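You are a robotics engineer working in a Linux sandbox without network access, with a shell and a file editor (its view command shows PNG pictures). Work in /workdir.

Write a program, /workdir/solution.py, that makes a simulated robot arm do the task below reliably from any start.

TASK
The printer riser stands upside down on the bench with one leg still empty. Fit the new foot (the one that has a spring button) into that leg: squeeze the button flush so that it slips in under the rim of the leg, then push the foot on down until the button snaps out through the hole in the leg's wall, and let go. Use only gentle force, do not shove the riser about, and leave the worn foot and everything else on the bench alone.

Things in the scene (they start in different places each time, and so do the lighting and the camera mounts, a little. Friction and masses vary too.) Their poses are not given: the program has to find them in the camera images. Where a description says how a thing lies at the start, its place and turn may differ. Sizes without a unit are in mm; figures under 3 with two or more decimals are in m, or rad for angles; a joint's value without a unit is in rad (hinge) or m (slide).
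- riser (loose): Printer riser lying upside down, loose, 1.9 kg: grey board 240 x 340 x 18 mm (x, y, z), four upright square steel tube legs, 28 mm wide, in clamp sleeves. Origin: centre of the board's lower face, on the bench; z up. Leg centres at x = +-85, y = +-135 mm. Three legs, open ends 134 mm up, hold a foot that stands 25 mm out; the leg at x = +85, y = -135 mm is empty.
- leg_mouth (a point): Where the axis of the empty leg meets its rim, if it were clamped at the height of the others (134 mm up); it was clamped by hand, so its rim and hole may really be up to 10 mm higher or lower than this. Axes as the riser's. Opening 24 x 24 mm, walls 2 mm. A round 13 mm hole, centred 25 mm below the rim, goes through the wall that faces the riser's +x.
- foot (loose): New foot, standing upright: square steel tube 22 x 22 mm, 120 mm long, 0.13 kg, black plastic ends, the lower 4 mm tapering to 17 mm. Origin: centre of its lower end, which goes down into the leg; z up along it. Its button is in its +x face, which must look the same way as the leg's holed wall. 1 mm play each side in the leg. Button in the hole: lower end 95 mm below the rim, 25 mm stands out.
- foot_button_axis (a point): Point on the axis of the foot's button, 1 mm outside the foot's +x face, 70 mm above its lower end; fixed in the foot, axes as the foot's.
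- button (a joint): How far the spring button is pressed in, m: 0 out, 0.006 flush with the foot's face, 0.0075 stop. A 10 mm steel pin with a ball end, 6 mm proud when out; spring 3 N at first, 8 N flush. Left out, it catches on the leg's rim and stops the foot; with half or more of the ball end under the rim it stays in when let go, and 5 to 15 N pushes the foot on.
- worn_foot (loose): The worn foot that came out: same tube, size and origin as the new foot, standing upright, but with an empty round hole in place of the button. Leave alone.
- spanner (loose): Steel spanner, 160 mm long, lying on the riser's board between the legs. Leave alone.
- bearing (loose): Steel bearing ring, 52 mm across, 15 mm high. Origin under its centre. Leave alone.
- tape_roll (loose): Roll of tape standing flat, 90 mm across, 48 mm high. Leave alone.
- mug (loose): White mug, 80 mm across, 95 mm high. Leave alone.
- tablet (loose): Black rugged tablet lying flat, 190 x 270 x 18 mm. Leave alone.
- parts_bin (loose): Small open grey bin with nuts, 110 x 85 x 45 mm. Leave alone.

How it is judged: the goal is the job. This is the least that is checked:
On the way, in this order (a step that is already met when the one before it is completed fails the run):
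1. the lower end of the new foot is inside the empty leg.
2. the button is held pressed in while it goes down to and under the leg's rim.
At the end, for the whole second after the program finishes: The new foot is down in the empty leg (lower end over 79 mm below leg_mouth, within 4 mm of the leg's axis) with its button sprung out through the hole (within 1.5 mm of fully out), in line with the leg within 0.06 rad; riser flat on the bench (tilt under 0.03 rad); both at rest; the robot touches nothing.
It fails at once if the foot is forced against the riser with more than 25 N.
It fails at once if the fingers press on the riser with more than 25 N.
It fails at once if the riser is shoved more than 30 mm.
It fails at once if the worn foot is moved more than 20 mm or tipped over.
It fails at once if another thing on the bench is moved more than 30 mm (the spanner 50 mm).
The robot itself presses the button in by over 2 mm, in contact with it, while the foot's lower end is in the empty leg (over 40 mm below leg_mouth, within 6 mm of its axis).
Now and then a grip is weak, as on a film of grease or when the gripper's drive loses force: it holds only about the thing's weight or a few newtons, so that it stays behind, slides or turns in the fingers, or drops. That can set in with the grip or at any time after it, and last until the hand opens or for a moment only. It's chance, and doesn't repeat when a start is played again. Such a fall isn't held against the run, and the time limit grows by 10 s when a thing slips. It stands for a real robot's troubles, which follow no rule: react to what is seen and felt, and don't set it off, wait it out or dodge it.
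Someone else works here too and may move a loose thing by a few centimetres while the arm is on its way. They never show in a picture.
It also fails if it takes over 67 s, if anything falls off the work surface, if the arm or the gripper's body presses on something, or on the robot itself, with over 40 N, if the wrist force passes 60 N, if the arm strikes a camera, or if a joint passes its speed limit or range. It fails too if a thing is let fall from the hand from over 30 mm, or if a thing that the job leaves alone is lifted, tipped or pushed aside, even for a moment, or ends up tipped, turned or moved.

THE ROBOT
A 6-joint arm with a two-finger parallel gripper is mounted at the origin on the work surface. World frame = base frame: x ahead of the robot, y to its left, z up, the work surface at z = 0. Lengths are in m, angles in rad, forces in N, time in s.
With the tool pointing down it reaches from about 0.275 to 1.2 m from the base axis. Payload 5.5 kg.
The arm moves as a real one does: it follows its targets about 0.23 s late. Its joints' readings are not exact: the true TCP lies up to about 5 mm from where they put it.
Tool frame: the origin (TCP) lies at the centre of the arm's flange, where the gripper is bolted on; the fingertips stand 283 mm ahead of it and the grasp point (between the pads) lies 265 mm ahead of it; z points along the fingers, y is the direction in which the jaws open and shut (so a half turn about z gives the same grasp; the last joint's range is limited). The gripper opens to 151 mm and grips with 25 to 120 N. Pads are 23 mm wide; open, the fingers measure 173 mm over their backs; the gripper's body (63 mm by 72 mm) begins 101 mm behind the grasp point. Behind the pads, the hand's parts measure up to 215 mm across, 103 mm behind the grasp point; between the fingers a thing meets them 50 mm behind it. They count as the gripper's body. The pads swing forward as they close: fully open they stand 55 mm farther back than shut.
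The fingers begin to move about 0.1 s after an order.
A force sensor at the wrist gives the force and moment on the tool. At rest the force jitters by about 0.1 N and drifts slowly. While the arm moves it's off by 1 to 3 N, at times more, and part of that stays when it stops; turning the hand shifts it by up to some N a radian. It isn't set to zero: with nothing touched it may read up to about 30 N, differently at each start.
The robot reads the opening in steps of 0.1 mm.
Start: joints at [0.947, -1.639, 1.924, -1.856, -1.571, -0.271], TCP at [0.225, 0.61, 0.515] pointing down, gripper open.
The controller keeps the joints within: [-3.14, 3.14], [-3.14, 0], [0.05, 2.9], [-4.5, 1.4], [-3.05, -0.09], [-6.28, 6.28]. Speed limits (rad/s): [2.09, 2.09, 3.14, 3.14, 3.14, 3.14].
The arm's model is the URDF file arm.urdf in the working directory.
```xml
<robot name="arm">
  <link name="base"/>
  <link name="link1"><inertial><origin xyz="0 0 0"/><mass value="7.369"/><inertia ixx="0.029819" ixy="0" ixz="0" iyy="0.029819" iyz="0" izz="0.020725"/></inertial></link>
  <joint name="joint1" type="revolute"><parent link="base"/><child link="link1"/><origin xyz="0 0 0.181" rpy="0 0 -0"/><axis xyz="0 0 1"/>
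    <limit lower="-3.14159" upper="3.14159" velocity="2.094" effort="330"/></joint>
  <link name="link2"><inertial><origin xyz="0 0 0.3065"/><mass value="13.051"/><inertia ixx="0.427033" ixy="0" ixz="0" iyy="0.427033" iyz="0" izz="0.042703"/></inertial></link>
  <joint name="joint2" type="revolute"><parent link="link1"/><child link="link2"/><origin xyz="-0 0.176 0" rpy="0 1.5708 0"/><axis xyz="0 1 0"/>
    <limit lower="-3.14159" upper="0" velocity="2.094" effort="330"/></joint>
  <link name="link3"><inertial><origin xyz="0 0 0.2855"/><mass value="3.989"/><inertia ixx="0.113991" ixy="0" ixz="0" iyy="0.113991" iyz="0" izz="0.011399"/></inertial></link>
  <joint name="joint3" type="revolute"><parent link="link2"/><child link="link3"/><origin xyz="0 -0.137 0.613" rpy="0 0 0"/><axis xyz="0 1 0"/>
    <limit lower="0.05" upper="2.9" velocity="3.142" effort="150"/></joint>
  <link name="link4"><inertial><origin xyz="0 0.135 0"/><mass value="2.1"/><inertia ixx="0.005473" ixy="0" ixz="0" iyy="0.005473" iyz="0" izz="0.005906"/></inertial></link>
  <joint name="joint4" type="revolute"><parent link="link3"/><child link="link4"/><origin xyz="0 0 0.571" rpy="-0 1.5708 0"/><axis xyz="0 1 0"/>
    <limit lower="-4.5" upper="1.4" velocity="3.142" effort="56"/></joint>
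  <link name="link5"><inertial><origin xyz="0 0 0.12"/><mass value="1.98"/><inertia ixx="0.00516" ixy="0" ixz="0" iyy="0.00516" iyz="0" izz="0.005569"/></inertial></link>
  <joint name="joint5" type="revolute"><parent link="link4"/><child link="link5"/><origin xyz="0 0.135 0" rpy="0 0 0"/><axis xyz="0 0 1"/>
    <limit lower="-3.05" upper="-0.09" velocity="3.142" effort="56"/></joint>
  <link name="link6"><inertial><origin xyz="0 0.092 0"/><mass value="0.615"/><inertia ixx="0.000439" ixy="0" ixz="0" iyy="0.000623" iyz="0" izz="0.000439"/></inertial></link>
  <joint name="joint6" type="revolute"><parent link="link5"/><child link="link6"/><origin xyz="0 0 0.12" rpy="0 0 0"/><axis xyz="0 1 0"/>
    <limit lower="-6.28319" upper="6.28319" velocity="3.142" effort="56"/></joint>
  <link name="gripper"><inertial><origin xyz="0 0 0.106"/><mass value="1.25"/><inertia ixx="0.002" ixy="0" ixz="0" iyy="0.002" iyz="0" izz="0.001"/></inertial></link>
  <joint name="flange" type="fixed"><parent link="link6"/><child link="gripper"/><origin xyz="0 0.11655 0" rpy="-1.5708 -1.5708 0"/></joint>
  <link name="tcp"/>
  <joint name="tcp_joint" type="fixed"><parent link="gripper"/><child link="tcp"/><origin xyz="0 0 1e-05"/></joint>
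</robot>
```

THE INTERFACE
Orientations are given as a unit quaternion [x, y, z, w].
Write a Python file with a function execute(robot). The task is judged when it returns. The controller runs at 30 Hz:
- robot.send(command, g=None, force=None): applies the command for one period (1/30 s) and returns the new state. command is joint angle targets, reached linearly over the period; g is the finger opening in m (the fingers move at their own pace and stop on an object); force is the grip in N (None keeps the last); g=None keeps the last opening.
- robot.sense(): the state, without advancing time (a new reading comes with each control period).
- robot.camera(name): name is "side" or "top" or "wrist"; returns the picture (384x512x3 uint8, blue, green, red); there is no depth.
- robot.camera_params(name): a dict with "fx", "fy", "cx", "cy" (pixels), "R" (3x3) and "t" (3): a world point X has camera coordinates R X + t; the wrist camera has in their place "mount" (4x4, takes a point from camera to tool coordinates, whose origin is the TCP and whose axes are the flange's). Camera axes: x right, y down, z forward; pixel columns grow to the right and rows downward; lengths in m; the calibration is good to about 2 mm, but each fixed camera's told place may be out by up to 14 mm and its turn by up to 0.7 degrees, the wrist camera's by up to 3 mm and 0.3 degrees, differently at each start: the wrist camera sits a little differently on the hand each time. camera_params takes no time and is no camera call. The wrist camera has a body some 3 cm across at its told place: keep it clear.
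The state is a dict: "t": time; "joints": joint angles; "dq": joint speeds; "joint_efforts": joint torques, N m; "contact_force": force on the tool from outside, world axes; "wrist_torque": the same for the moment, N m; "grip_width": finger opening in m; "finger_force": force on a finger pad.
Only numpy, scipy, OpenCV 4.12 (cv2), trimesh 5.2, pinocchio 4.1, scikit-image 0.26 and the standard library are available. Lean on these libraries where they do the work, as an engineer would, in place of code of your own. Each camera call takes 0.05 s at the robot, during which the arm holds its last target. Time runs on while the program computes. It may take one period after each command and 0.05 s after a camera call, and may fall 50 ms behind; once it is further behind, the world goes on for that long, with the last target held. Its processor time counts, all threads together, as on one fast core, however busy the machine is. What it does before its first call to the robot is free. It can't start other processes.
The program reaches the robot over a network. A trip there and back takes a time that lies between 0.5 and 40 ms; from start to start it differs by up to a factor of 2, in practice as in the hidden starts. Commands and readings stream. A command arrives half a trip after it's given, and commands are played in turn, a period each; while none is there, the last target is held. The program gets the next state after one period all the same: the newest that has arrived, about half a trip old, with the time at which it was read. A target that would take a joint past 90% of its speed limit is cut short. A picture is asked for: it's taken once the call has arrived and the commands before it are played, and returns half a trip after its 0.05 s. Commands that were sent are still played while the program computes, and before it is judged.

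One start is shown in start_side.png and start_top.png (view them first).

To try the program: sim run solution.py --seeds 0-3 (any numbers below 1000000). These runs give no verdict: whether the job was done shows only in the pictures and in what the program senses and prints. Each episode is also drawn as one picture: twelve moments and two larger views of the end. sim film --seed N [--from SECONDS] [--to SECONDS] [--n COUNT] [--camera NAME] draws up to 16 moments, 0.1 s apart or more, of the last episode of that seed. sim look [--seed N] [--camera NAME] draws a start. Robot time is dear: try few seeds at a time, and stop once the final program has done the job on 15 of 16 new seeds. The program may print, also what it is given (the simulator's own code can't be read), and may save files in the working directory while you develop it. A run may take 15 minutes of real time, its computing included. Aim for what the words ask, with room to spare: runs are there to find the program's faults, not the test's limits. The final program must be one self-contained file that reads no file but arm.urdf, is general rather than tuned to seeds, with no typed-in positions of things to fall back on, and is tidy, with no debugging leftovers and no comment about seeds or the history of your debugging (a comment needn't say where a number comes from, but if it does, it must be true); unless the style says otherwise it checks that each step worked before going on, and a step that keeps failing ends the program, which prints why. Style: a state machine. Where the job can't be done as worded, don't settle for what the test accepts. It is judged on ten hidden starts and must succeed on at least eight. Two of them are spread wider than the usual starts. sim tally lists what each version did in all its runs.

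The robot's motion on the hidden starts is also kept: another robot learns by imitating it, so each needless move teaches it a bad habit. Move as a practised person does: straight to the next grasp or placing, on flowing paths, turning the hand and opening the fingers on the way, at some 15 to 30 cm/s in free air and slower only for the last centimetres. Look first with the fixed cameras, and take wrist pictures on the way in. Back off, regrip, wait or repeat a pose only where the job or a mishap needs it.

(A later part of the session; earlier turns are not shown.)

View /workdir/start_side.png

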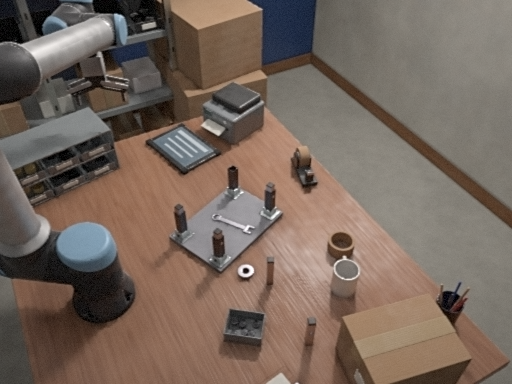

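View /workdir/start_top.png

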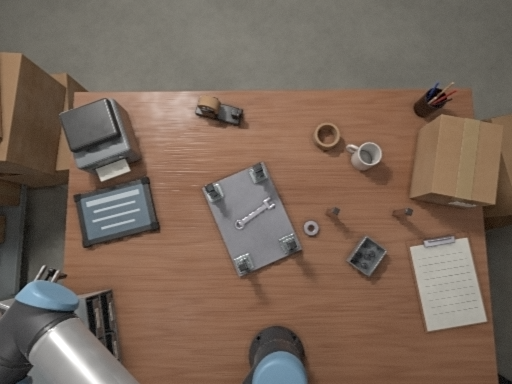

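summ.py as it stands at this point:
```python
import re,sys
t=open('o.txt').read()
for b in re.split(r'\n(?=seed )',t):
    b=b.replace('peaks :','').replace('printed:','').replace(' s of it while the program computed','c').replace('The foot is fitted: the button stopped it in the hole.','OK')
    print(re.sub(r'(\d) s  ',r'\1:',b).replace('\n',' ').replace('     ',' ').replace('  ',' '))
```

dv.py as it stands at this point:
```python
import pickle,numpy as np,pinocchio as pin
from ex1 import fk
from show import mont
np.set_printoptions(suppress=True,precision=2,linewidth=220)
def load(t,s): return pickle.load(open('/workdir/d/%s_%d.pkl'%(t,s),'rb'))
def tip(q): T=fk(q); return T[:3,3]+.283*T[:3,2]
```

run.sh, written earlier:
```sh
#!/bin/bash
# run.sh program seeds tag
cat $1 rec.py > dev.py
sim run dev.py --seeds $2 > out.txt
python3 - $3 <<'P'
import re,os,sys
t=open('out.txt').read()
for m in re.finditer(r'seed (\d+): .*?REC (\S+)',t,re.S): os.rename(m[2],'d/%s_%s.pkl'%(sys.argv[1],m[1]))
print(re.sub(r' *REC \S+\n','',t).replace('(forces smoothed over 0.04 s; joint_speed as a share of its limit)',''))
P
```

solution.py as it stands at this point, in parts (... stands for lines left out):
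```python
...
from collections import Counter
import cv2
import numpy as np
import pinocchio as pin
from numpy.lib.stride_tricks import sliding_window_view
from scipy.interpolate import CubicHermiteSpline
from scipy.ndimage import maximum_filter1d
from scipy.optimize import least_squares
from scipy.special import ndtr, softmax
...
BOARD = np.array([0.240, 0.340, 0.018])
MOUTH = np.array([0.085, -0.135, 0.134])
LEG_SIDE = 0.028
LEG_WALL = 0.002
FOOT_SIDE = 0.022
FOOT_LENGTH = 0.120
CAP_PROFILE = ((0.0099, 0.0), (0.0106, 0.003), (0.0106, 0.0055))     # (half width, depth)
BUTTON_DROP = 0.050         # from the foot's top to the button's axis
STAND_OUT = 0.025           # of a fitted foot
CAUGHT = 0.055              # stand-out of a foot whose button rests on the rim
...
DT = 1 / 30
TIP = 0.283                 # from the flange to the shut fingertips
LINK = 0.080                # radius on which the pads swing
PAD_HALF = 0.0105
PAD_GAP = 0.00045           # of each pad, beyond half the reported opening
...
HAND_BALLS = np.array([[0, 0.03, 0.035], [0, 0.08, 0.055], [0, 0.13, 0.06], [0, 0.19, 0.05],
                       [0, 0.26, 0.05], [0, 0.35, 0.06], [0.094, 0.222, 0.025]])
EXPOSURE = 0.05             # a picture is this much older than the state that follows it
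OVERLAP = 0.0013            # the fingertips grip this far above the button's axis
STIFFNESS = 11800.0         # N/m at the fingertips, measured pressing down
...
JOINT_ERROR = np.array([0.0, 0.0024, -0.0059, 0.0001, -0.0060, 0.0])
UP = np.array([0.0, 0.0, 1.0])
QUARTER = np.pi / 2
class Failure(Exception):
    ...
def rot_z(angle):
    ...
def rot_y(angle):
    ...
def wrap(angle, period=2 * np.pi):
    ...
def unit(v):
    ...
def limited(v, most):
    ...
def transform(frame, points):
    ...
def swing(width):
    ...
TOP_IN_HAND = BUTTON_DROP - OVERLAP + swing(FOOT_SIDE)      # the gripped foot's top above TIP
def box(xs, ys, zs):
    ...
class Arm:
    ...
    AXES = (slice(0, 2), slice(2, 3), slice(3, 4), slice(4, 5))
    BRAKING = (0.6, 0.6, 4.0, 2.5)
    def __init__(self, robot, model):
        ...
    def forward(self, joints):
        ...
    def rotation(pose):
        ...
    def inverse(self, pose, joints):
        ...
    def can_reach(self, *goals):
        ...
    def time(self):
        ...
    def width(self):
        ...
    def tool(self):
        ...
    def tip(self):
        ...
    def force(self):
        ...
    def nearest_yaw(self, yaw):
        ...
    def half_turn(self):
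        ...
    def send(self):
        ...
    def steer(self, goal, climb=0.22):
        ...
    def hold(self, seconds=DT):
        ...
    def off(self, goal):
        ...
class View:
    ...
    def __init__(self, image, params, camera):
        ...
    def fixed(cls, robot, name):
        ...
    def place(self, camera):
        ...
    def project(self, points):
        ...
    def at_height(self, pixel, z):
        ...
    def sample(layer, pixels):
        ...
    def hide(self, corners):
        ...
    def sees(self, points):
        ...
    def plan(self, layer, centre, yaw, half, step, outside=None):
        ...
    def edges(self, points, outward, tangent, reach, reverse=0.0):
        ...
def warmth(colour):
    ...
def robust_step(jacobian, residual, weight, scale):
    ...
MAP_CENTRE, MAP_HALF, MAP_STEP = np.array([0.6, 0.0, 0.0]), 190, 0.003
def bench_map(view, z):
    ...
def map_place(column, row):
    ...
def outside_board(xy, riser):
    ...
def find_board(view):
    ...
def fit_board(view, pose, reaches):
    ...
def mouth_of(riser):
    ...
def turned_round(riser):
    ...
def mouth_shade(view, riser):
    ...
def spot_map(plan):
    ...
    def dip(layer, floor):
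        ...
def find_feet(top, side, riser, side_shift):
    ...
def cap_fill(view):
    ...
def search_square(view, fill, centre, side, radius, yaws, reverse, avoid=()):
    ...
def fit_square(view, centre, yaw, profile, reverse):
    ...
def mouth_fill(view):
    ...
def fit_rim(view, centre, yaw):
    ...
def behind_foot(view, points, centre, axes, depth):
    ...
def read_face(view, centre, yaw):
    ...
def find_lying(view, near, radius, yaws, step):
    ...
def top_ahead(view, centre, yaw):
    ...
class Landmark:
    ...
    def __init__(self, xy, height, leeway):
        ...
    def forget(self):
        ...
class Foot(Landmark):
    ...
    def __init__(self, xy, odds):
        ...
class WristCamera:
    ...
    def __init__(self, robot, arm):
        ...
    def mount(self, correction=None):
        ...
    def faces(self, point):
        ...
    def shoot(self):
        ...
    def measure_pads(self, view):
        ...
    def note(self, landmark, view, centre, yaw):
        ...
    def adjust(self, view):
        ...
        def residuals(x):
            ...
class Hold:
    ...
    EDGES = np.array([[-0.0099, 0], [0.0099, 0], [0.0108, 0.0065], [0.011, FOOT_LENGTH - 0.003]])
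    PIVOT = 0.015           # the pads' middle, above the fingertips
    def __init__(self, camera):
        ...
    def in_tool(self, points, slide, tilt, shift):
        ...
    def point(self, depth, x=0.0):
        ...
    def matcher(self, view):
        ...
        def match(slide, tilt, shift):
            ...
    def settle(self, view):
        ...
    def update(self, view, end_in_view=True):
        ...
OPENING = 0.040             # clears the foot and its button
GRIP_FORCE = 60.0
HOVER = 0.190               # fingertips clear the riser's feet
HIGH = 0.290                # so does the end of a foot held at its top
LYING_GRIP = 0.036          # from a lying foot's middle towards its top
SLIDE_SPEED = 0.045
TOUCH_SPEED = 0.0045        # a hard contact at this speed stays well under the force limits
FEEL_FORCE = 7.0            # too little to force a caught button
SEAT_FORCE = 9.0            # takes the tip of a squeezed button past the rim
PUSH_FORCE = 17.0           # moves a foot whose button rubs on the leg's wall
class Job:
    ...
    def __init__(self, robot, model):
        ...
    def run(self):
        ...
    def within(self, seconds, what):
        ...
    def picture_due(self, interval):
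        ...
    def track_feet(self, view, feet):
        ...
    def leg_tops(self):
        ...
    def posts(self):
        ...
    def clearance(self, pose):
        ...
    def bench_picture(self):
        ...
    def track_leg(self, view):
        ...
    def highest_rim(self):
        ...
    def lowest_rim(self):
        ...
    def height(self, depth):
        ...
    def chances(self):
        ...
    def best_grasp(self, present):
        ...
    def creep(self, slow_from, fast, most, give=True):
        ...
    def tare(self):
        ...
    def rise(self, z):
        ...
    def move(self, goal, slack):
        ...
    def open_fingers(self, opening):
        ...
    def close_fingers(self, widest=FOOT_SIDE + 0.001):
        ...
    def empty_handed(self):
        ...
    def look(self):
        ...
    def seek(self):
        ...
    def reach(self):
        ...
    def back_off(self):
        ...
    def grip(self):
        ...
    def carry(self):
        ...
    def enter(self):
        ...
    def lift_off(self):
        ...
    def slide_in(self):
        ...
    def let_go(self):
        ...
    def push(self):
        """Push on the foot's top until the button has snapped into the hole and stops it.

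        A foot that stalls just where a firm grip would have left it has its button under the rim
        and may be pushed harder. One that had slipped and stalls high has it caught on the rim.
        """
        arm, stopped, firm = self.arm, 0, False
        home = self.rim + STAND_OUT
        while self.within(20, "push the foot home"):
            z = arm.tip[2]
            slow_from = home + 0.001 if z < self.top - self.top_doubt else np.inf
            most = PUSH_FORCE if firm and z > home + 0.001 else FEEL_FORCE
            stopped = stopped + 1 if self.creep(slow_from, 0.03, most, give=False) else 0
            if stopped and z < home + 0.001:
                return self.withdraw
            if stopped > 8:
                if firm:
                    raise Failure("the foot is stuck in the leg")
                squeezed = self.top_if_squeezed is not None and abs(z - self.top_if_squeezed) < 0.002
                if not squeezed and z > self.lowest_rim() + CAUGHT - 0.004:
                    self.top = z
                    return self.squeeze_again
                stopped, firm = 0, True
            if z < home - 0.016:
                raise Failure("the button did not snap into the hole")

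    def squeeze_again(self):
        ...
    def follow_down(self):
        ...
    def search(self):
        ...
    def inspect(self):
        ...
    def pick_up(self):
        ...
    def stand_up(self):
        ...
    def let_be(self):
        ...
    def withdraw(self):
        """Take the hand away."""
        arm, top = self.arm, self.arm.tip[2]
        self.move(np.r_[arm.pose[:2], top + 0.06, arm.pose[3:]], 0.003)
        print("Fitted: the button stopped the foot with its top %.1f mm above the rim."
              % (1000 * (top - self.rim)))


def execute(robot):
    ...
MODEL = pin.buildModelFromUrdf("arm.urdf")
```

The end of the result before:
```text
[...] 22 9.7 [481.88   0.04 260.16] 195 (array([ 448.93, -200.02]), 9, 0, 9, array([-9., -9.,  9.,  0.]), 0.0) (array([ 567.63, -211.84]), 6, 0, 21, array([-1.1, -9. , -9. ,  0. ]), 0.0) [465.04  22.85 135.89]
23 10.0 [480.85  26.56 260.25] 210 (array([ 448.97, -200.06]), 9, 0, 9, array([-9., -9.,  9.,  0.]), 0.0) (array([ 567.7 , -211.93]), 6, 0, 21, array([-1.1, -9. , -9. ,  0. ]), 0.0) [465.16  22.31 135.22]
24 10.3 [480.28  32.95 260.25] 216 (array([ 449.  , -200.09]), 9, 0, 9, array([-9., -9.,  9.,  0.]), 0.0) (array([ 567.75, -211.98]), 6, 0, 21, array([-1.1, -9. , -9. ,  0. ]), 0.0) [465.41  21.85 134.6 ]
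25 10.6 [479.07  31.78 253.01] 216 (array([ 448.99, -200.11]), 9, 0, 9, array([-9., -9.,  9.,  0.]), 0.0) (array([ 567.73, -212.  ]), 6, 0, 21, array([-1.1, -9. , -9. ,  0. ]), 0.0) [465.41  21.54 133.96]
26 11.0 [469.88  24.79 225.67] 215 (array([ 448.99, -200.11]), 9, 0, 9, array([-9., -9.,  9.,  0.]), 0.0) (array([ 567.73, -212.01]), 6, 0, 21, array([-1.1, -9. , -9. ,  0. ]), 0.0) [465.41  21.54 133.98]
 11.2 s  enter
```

```bash
cd /workdir && cp v.py solution.py && cat > fin.sh <<'P'
sim run solution.py --seeds $1 > f_$1.txt; grep -v drawn f_$1.txt | sed 's/(forces smoothed over 0.04 s; joint_speed as a share of its limit)//; s/Fitted: the button stopped the foot with its top/FIT/' > o.txt; python3 summ.py; grep drawn f_$1.txt | head -1
P
bash fin.sh 49-56
```

```text
seed 49: ran (23.48 s, 0.15c)  {'wrist_N': 12.91, 'joint_speed': 0.31}; upsets: ['foot was moved 26 mm at 4.0 s'] 0.0:look  0.0:seek  4.0:reach  6.5:grip  6.8:carry 10.5:enter 13.1:slide_in 16.2:let_go 17.3:push 21.3:withdraw FIT 22.1 mm above the rim.
seed 50: ran (29.92 s, 0.07c)  {'wrist_N': 15.12, 'joint_speed': 0.71} 0.0:look  0.0:seek  5.8:reach  7.9:grip  8.3:carry 13.8:enter 17.7:slide_in 22.6:let_go 23.8:push 27.8:withdraw FIT 22.0 mm above the rim.
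seed 51: ran (23.5 s, 0.08c)  {'wrist_N': 13.1, 'joint_speed': 0.56} 0.0:look  0.0:seek  4.6:reach  6.8:grip  7.2:carry 11.2:enter 13.9:slide_in 16.2:let_go 17.4:push 21.4:withdraw FIT 22.1 mm above the rim.
seed 52: ran (25.12 s, 0.14c)  {'wrist_N': 11.88, 'joint_speed': 0.67} 0.0:look  0.0:seek  4.6:reach  7.0:grip  7.4:carry 11.4:enter 15.0:slide_in 17.9:let_go 19.0:push 23.0:withdraw FIT 22.1 mm above the rim.
seed 53: ran (24.18 s, 0.12c)  {'wrist_N': 13.48, 'joint_speed': 0.56} 0.0:look  0.0:seek  5.3:reach  8.0:grip  8.4:carry 12.0:enter 14.1:slide_in 16.9:let_go 18.0:push 22.0:withdraw FIT 22.1 mm above the rim.
seed 54: ran (25.8 s, 0.08c)  {'wrist_N': 12.37, 'joint_speed': 0.34}; upsets: ['foot was moved 30 mm at 4.5 s'] 0.0:look  0.0:seek  5.0:reach  6.8:grip  7.2:carry 12.2:enter 14.8:slide_in 18.6:let_go 19.7:push 23.6:withdraw FIT 22.0 mm above the rim.
seed 55: ran (23.67 s, 0.07c)  {'wrist_N': 12.88, 'joint_speed': 0.34}; upsets: ['foot was moved 21 mm at 4.2 s'] 0.0:look  0.0:seek  4.7:reach  6.4:grip  6.8:carry 11.6:enter 14.2:slide_in 16.4:let_go 17.6:push 21.5:withdraw FIT 22.1 mm above the rim.
seed 56: ran (23.57 s, 0.15c)  {'wrist_N': 12.81, 'joint_speed': 0.64} 0.0:look  0.0:seek  4.9:reach  7.2:grip  7.6:carry 11.6:enter 14.4:slide_in 16.3:let_go 17.4:push 21.4:withdraw FIT 22.0 mm above the rim. 8 run 
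seed 49 drawn, picture: /workdir/pics/film_96_49.png
```

```bash
cd /workdir && bash fin.sh 57-64; sim tally | tail -4
```

View /workdir/pics/film_96_49.png

```text
seed 57: ran (24.8 s, 0.06c)  {'wrist_N': 15.79, 'joint_speed': 0.43} 0.0:look  0.0:seek  6.0:reach  8.2:grip  8.6:carry 12.7:enter 14.8:slide_in 17.6:let_go 18.7:push 22.6:withdraw FIT 22.1 mm above the rim.
seed 58: ran (21.91 s)  {'wrist_N': 18.47, 'joint_speed': 0.46}; upsets: ['foot was moved 17 mm at 3.3 s'] 0.0:look  0.0:seek  3.8:reach  5.8:grip  6.2:carry 10.1:enter 13.8:slide_in 17.0:let_go 18.1:push Stopped: the foot is stuck in the leg
seed 59: ran (23.05 s, 0.06c)  {'wrist_N': 11.26, 'joint_speed': 0.55}; upsets: ['foot was moved 15 mm at 4.0 s'] 0.0:look  0.0:seek  3.6:reach  6.3:grip  6.7:carry 10.7:enter 13.0:slide_in 15.8:let_go 16.9:push 20.9:withdraw FIT 22.1 mm above the rim.
seed 60: ran (22.9 s, 0.1c)  {'wrist_N': 13.93, 'joint_speed': 0.52} 0.0:look  0.0:seek  5.2:reach  8.0:grip  8.4:carry 11.0:enter 13.1:slide_in 15.5:let_go 16.7:push 20.7:withdraw FIT 22.0 mm above the rim.
seed 61: ran (25.72 s, 0.13c)  {'wrist_N': 12.95, 'joint_speed': 0.42}; upsets: ['foot was moved 24 mm at 3.9 s'] 0.0:look  0.0:seek  5.4:reach  7.5:grip  7.9:carry 12.0:enter 14.7:slide_in 18.5:let_go 19.6:push 23.6:withdraw FIT 22.1 mm above the rim.
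seed 62: ran (29.6 s)  {'wrist_N': 14.96, 'joint_speed': 0.73}; upsets: ['foot was moved 25 mm at 5.1 s'] 0.0:look  0.0:seek  8.9:reach 10.6:grip 11.0:carry 15.8:enter 19.4:slide_in 22.4:let_go 23.4:push 27.4:withdraw FIT 22.0 mm above the rim.
seed 63: ran (25.32 s, 0.08c)  {'wrist_N': 15.25, 'joint_speed': 0.32}; upsets: ['foot was moved 30 mm at 4.6 s'] 0.0:look  0.0:seek  4.8:reach  7.1:grip  7.5:carry 12.3:enter 14.9:slide_in 18.1:let_go 19.2:push 23.2:withdraw FIT 22.1 mm above the rim.
seed 64: ran (22.82 s, 0.08c)  {'wrist_N': 16.5, 'joint_speed': 0.72}; upsets: ['foot was moved 25 mm at 3.5 s'] 0.0:look  0.0:seek  4.5:reach  6.9:grip  7.3:carry 11.1:enter 13.1:slide_in 15.6:let_go 16.7:push 20.7:withdraw FIT 22.2 mm above the rim. 8 run 
seed 57 drawn, picture: /workdir/pics/film_104_57.png
version 20, solution.py: 6 runs, on seeds 43-48; peak wrist force 14 N, highest fall 4 mm, largest shift of a thing to be left alone 0 mm
version 21, dev.py: 1 runs, on seeds 47; peak wrist force 2 N, highest fall 0 mm, largest shift of a thing to be left alone 0 mm
version 22, dev.py: 2 runs, on seeds 44,47; peak wrist force 14 N, highest fall 4 mm, largest shift of a thing to be left alone 0 mm
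version 23, solution.py as it stands: 16 runs, on seeds 49-64; peak wrist force 18 N, highest fall 4 mm, largest shift of a thing to be left alone 1 mm
```

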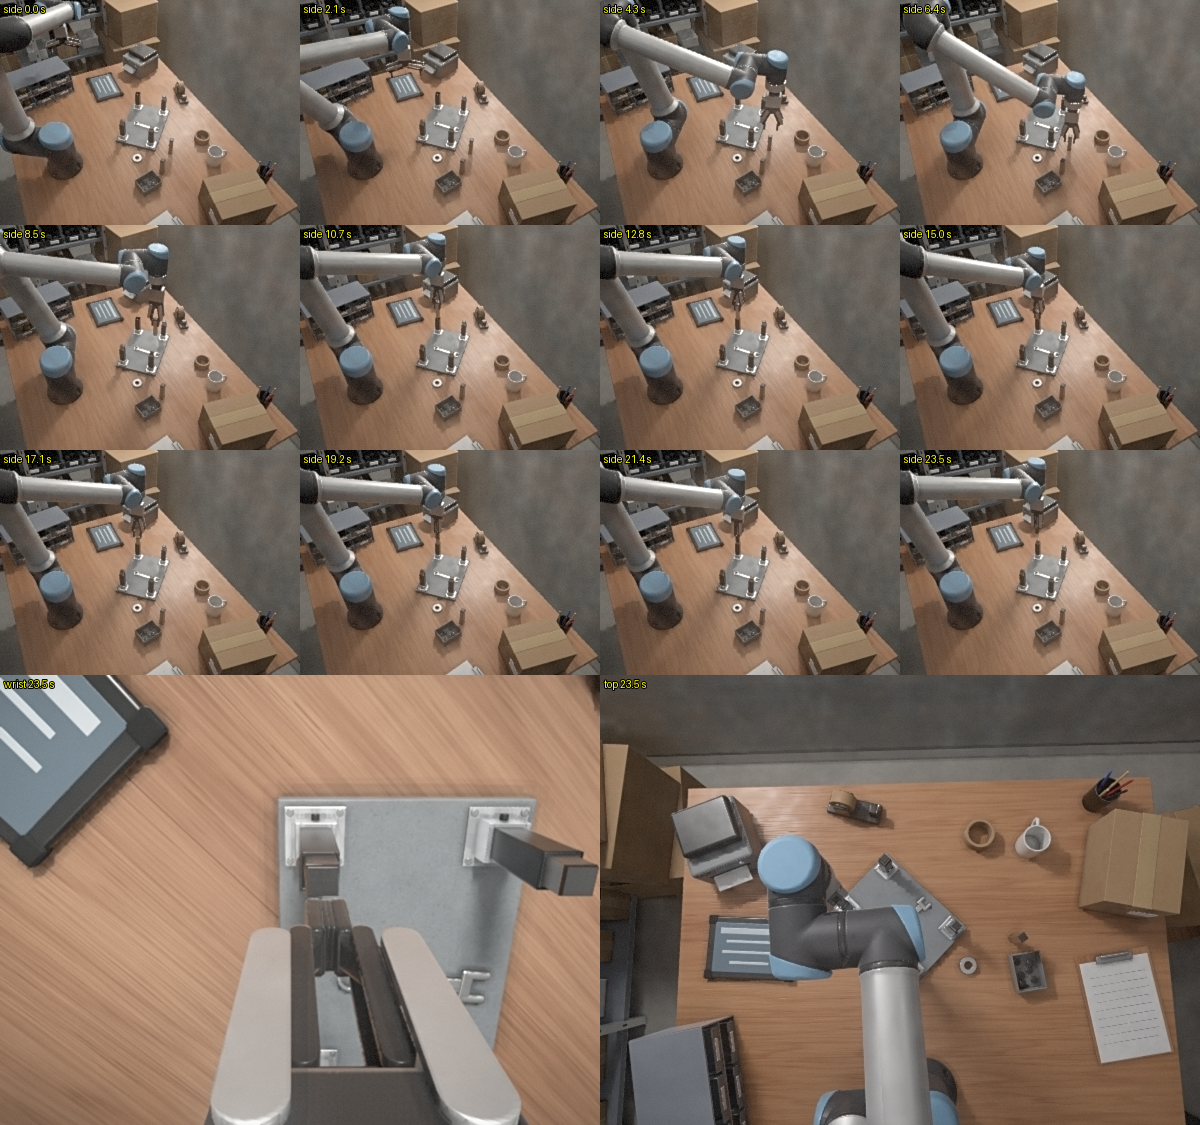

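```bash
cd /workdir && sim film --seed 58 --from 6.3 --to 21.9 --n 16 --camera wrist; python3 - <<'P'
import cv2,numpy as np,glob
ims=[]
for s in range(49,65):
    im=cv2.imread(sorted(glob.glob('pics/film_*_%d.png'%s))[-1])[675:,:600][90:300,170:480]
    cv2.putText(im,str(s),(5,20),0,.7,(0,255,255),2);ims.append(im)
cv2.imwrite('m.png',np.vstack([np.hstack(ims[i:i+4]) for i in range(0,16,4)]))
P
ls -t pics | head -2
```

View /workdir/m.png

```text
picture: /workdir/pics/part_3_58.png
part_3_58.png
film_104_64.png
```

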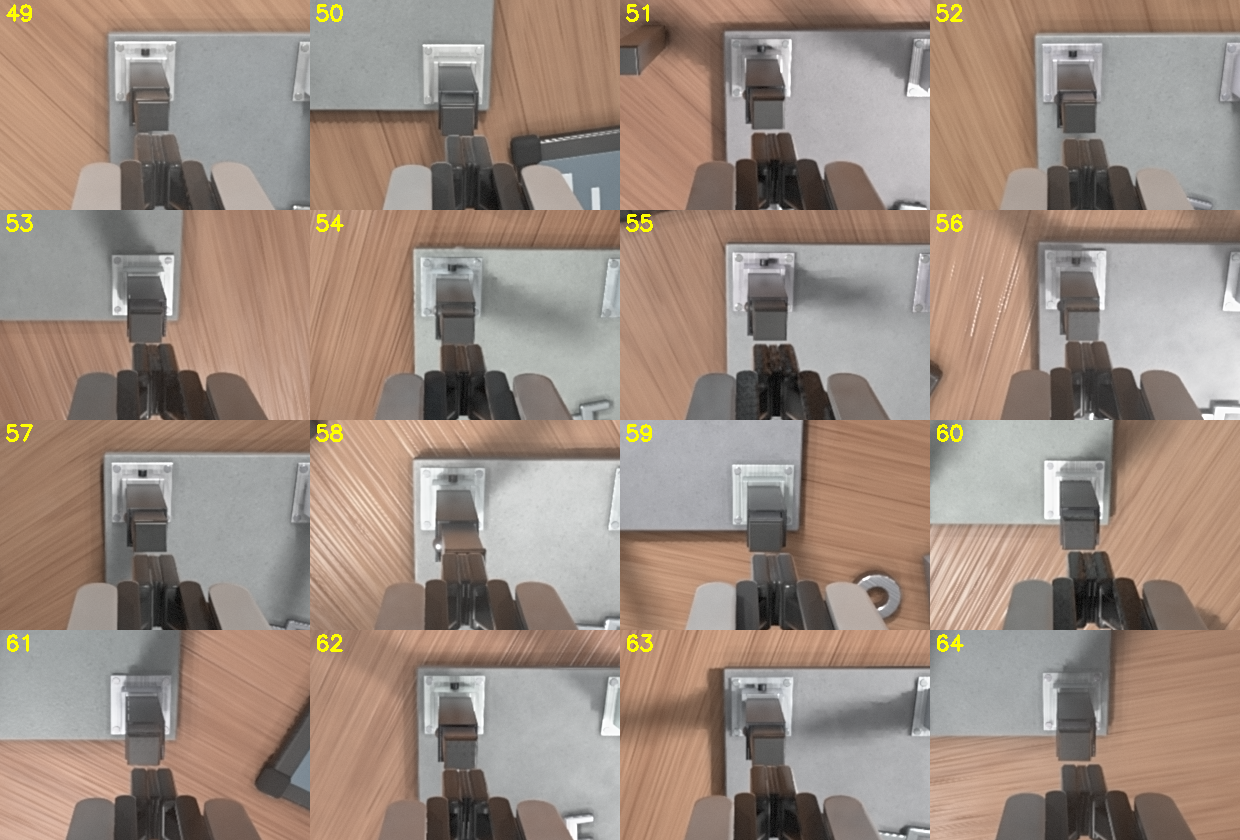

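View /workdir/pics/part_3_58.png

```bash
cd /workdir && cat solution.py dbg.py > w.py; ./run.sh w.py 58 m | grep -v drawn > o.txt; python3 summ.py
```

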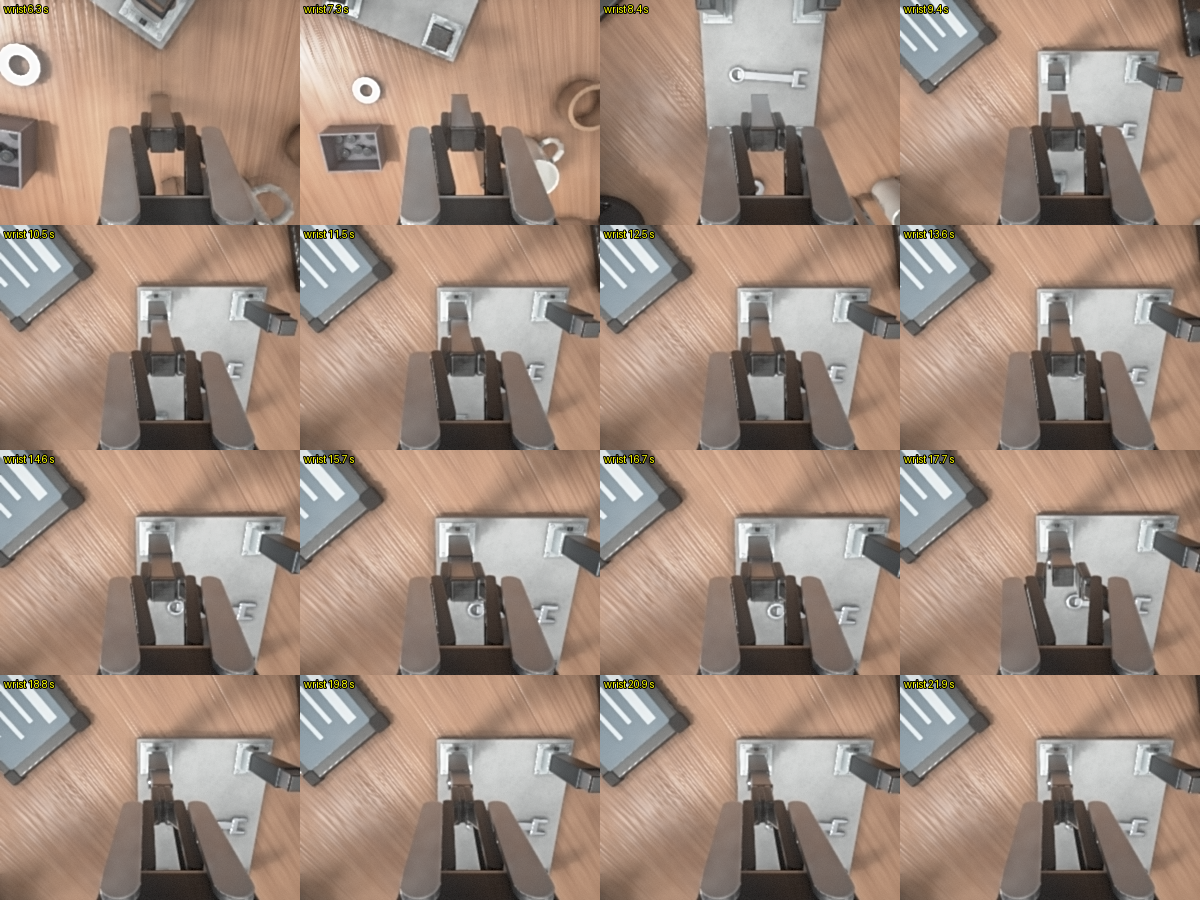

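```text
seed 58: ran (23.34 s, 0.13c)  {'wrist_N': 11.65, 'joint_speed': 0.47}; upsets: ['foot was moved 17 mm at 3.4 s'] 0.0:look  0.0:seek  3.9:reach  6.0:grip  6.4:carry 10.2:enter 13.9:slide_in 16.1:let_go [vis 139.3+-3.7 touch 141.4 slide 0.0 tilt 0] 17.2:push 21.2:withdraw [top-rim 22.1] Fitted: the button stopped the foot with its top 22.1 mm above the rim. 1 run
```

```bash
cd /workdir && cp solution.py validated.py && python3 - <<'P'
s=open('solution.py').read()
for a,b in [('''        and may be pushed harder. One that had slipped and stalls high has it caught on the rim.''',
'''        and may be pushed harder. One that had slipped and stalls high, or that the harder push
        does not move either, has it caught on the rim.'''),
('arm, stopped, firm = self.arm, 0, False','arm, stopped, firm, stall = self.arm, 0, False, None'),
('''                if firm:
                    raise Failure("the foot is stuck in the leg")
                squeezed = self.top_if_squeezed is not None and abs(z - self.top_if_squeezed) < 0.002
                if not squeezed and z > self.lowest_rim() + CAUGHT - 0.004:
                    self.top = z
                    return self.squeeze_again
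''','''                stall = stall if firm else z
                squeezed = self.top_if_squeezed is not None and abs(z - self.top_if_squeezed) < 0.002
                caught = stall - z < 0.003 if firm else not squeezed
                if caught and stall > self.lowest_rim() + CAUGHT - 0.004:
                    self.top = stall
                    return self.squeeze_again
                if firm:
                    raise Failure("the foot is stuck in the leg")
''')]:
    assert s.count(a)==1,a
    s=s.replace(a,b)
open('solution.py','w').write(s)
P
diff validated.py solution.py; python3 -m pyflakes solution.py
cat > off.py <<'P'
import io,contextlib,numpy as np
from dv import load
def mod(f):
    g={};exec(open(f).read(),g);return g
A,B=mod('validated.py'),mod('solution.py')
class Rp:
    def __init__(s,o): s.o=o;s.i=0;s.k=0;s.st=o['pics'][0]['b'];s.out=[]
    def sense(s): return s.st
    def camera_params(s,n): return s.o['params'][n]
    def camera(s,n): p=s.o['pics'][s.k];s.k+=1;s.st=p['b'];return p['im']
    def send(s,q,g,f): s.out.append(np.r_[q,g or 0]);s.st=s.o['log'][s.i][3];s.i+=1;return s.st
for t,sd in (('l',47),('l',44),('m',58)):
    o=load(t,sd);res=[]
    for g in (A,B):
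        r=Rp(o);J=g['Job'](r,g['MODEL']);J.picture_due=lambda dt: r.k<len(o['pics']) and o['pics'][r.k]['n']<=r.i
        b=io.StringIO()
        with contextlib.redirect_stdout(b):
            try: J.run()
            except Exception as e: print(repr(e))
        res.append((np.array(r.out),b.getvalue().splitlines()[-1]))
    print(sd,len(res[0][0]),len(o['log']),np.array_equal(res[0][0],res[1][0]),res[1][1])
# 1-D mock of the push
def mock(g,top,if_sq,friction,caught):
    st0=load('m',58)['log'][-150][3]
    class M:
        def __init__(s): s.st=dict(st0,contact_force=np.zeros(3));s.q=[];s.top=top;s.peak=0
        def sense(s): return s.st
        def camera_params(s,n): return {'mount':np.eye(4)}
        def send(s,q,w,f):
            a=J.arm;s.q.append(a.pose[2]);c=s.q[max(0,len(s.q)-4)];s.z+=(c-s.z)*.24
            if not caught: s.top=max(min(s.top,s.z+friction/5000),.1414+.0232)
            F=max(s.top-s.z,0)*5000;s.peak=max(s.peak,F)
            p=a.pose.copy();p[2]=s.z+F/11800
            s.st=dict(s.st,t=s.st['t']+1/30,joints=a.inverse(p,a.joints),contact_force=np.array([0,0,F]));return s.st
    m=M();J=g['Job'](m,g['MODEL']);J.arm.pose[2]=m.z=top+.005;J.since=J.arm.time;J.arm.hold(.2)
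    J.leg=g['Landmark']([0,0],.1393,.0037);J.rim=(if_sq-.0487);J.top=if_sq;J.top_doubt=.008;J.top_if_squeezed=if_sq
    try: r=J.push().__name__
    except g['Failure'] as e: r=str(e)
    return r,round(J.top*1e3,1),round(m.peak,1)
for name,args in (('caught, looks squeezed',(.1952,.1945,0,True)),('caught, slipped',(.1952,.199,0,True)),('under rim 2 N',(.1901,.1901,2,False)),('under rim 12 N',(.1901,.1901,12,False))):
    print(name,mock(A,*args),mock(B,*args))
P
python3 off.py; grep -n -i "seed\|debug" solution.py; sim tally | cut -c1-150
```

```text
1244c1244,1245
<         and may be pushed harder. One that had slipped and stalls high has it caught on the rim.
---
>         and may be pushed harder. One that had slipped and stalls high, or that the harder push
>         does not move either, has it caught on the rim.
1246c1247
<         arm, stopped, firm = self.arm, 0, False
---
>         arm, stopped, firm, stall = self.arm, 0, False, None
1256,1257c1257
<                 if firm:
<                     raise Failure("the foot is stuck in the leg")
---
>                 stall = stall if firm else z
1259,1260c1259,1261
<                 if not squeezed and z > self.lowest_rim() + CAUGHT - 0.004:
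<                     self.top = z
---
>                 caught = stall - z < 0.003 if firm else not squeezed
>                 if caught and stall > self.lowest_rim() + CAUGHT - 0.004:
>                     self.top = stall
1261a1263,1264
>                 if firm:
>                     raise Failure("the foot is stuck in the leg")
47 617 617 True Fitted: the button stopped the foot with its top 22.1 mm above the rim.
44 651 651 True Fitted: the button stopped the foot with its top 22.1 mm above the rim.
58 607 607 True Fitted: the button stopped the foot with its top 22.1 mm above the rim.
caught, looks squeezed ('the foot is stuck in the leg', 194.5, np.float64(16.7)) ('squeeze_again', np.float64(194.4), np.float64(16.7))
caught, slipped ('squeeze_again', np.float64(194.4), np.float64(6.8)) ('squeeze_again', np.float64(194.4), np.float64(6.8))
under rim 2 N ('withdraw', 190.1, np.float64(7.7)) ('withdraw', 190.1, np.float64(7.7))
under rim 12 N ('withdraw', 190.1, np.float64(12.0)) ('withdraw', 190.1, np.float64(12.0))
versions 1-12: 65 runs
version 13, dev.py: 3 runs, on seeds 37,40-41; peak wrist force 60 N, highest fall 156 mm, largest shift of a thing to be left alone 180 mm
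version 14, dev.py: 2 runs, on seeds 36,41; peak wrist force 16 N, highest fall 104 mm, largest shift of a thing to be left alone 0 mm
version 15, dev.py: 3 runs, on seeds 24,26,38; peak wrist force 12 N, highest fall 152 mm, largest shift of a thing to be left alone 0 mm
version 16, dev.py: 3 runs, on seeds 26,28,38; peak wrist force 14 N, highest fall 147 mm, largest shift of a thing to be left alone 1 mm
version 17, dev.py: 1 runs, on seeds 41; peak wrist force 13 N, highest fall 0 mm, largest shift of a thing to be left alone 0 mm
version 18, dev.py: 1 runs, on seeds 41; peak wrist force 13 N, highest fall 4 mm, largest shift of a thing to be left alone 2 mm
version 19, dev.py: 1 runs, on seeds 34; peak wrist force 12 N, highest fall 3 mm, largest shift of a thing to be left alone 0 mm
version 20, solution.py: 6 runs, on seeds 43-48; peak wrist force 14 N, highest fall 4 mm, largest shift of a thing to be left alone 0 mm
version 21, dev.py: 1 runs, on seeds 47; peak wrist force 2 N, highest fall 0 mm, largest shift of a thing to be left alone 0 mm
version 22, dev.py: 2 runs, on seeds 44,47; peak wrist force 14 N, highest fall 4 mm, largest shift of a thing to be left alone 0 mm
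version 23, solution.py: 16 runs, on seeds 49-64; peak wrist force 18 N, highest fall 4 mm, largest shift of a thing to be left alone 1 mm
version 24, dev.py: 1 runs, on seeds 58; peak wrist force 12 N, highest fall 4 mm, largest shift of a thing to be left alone 0 mm
The program as it stands hasn't run.
```

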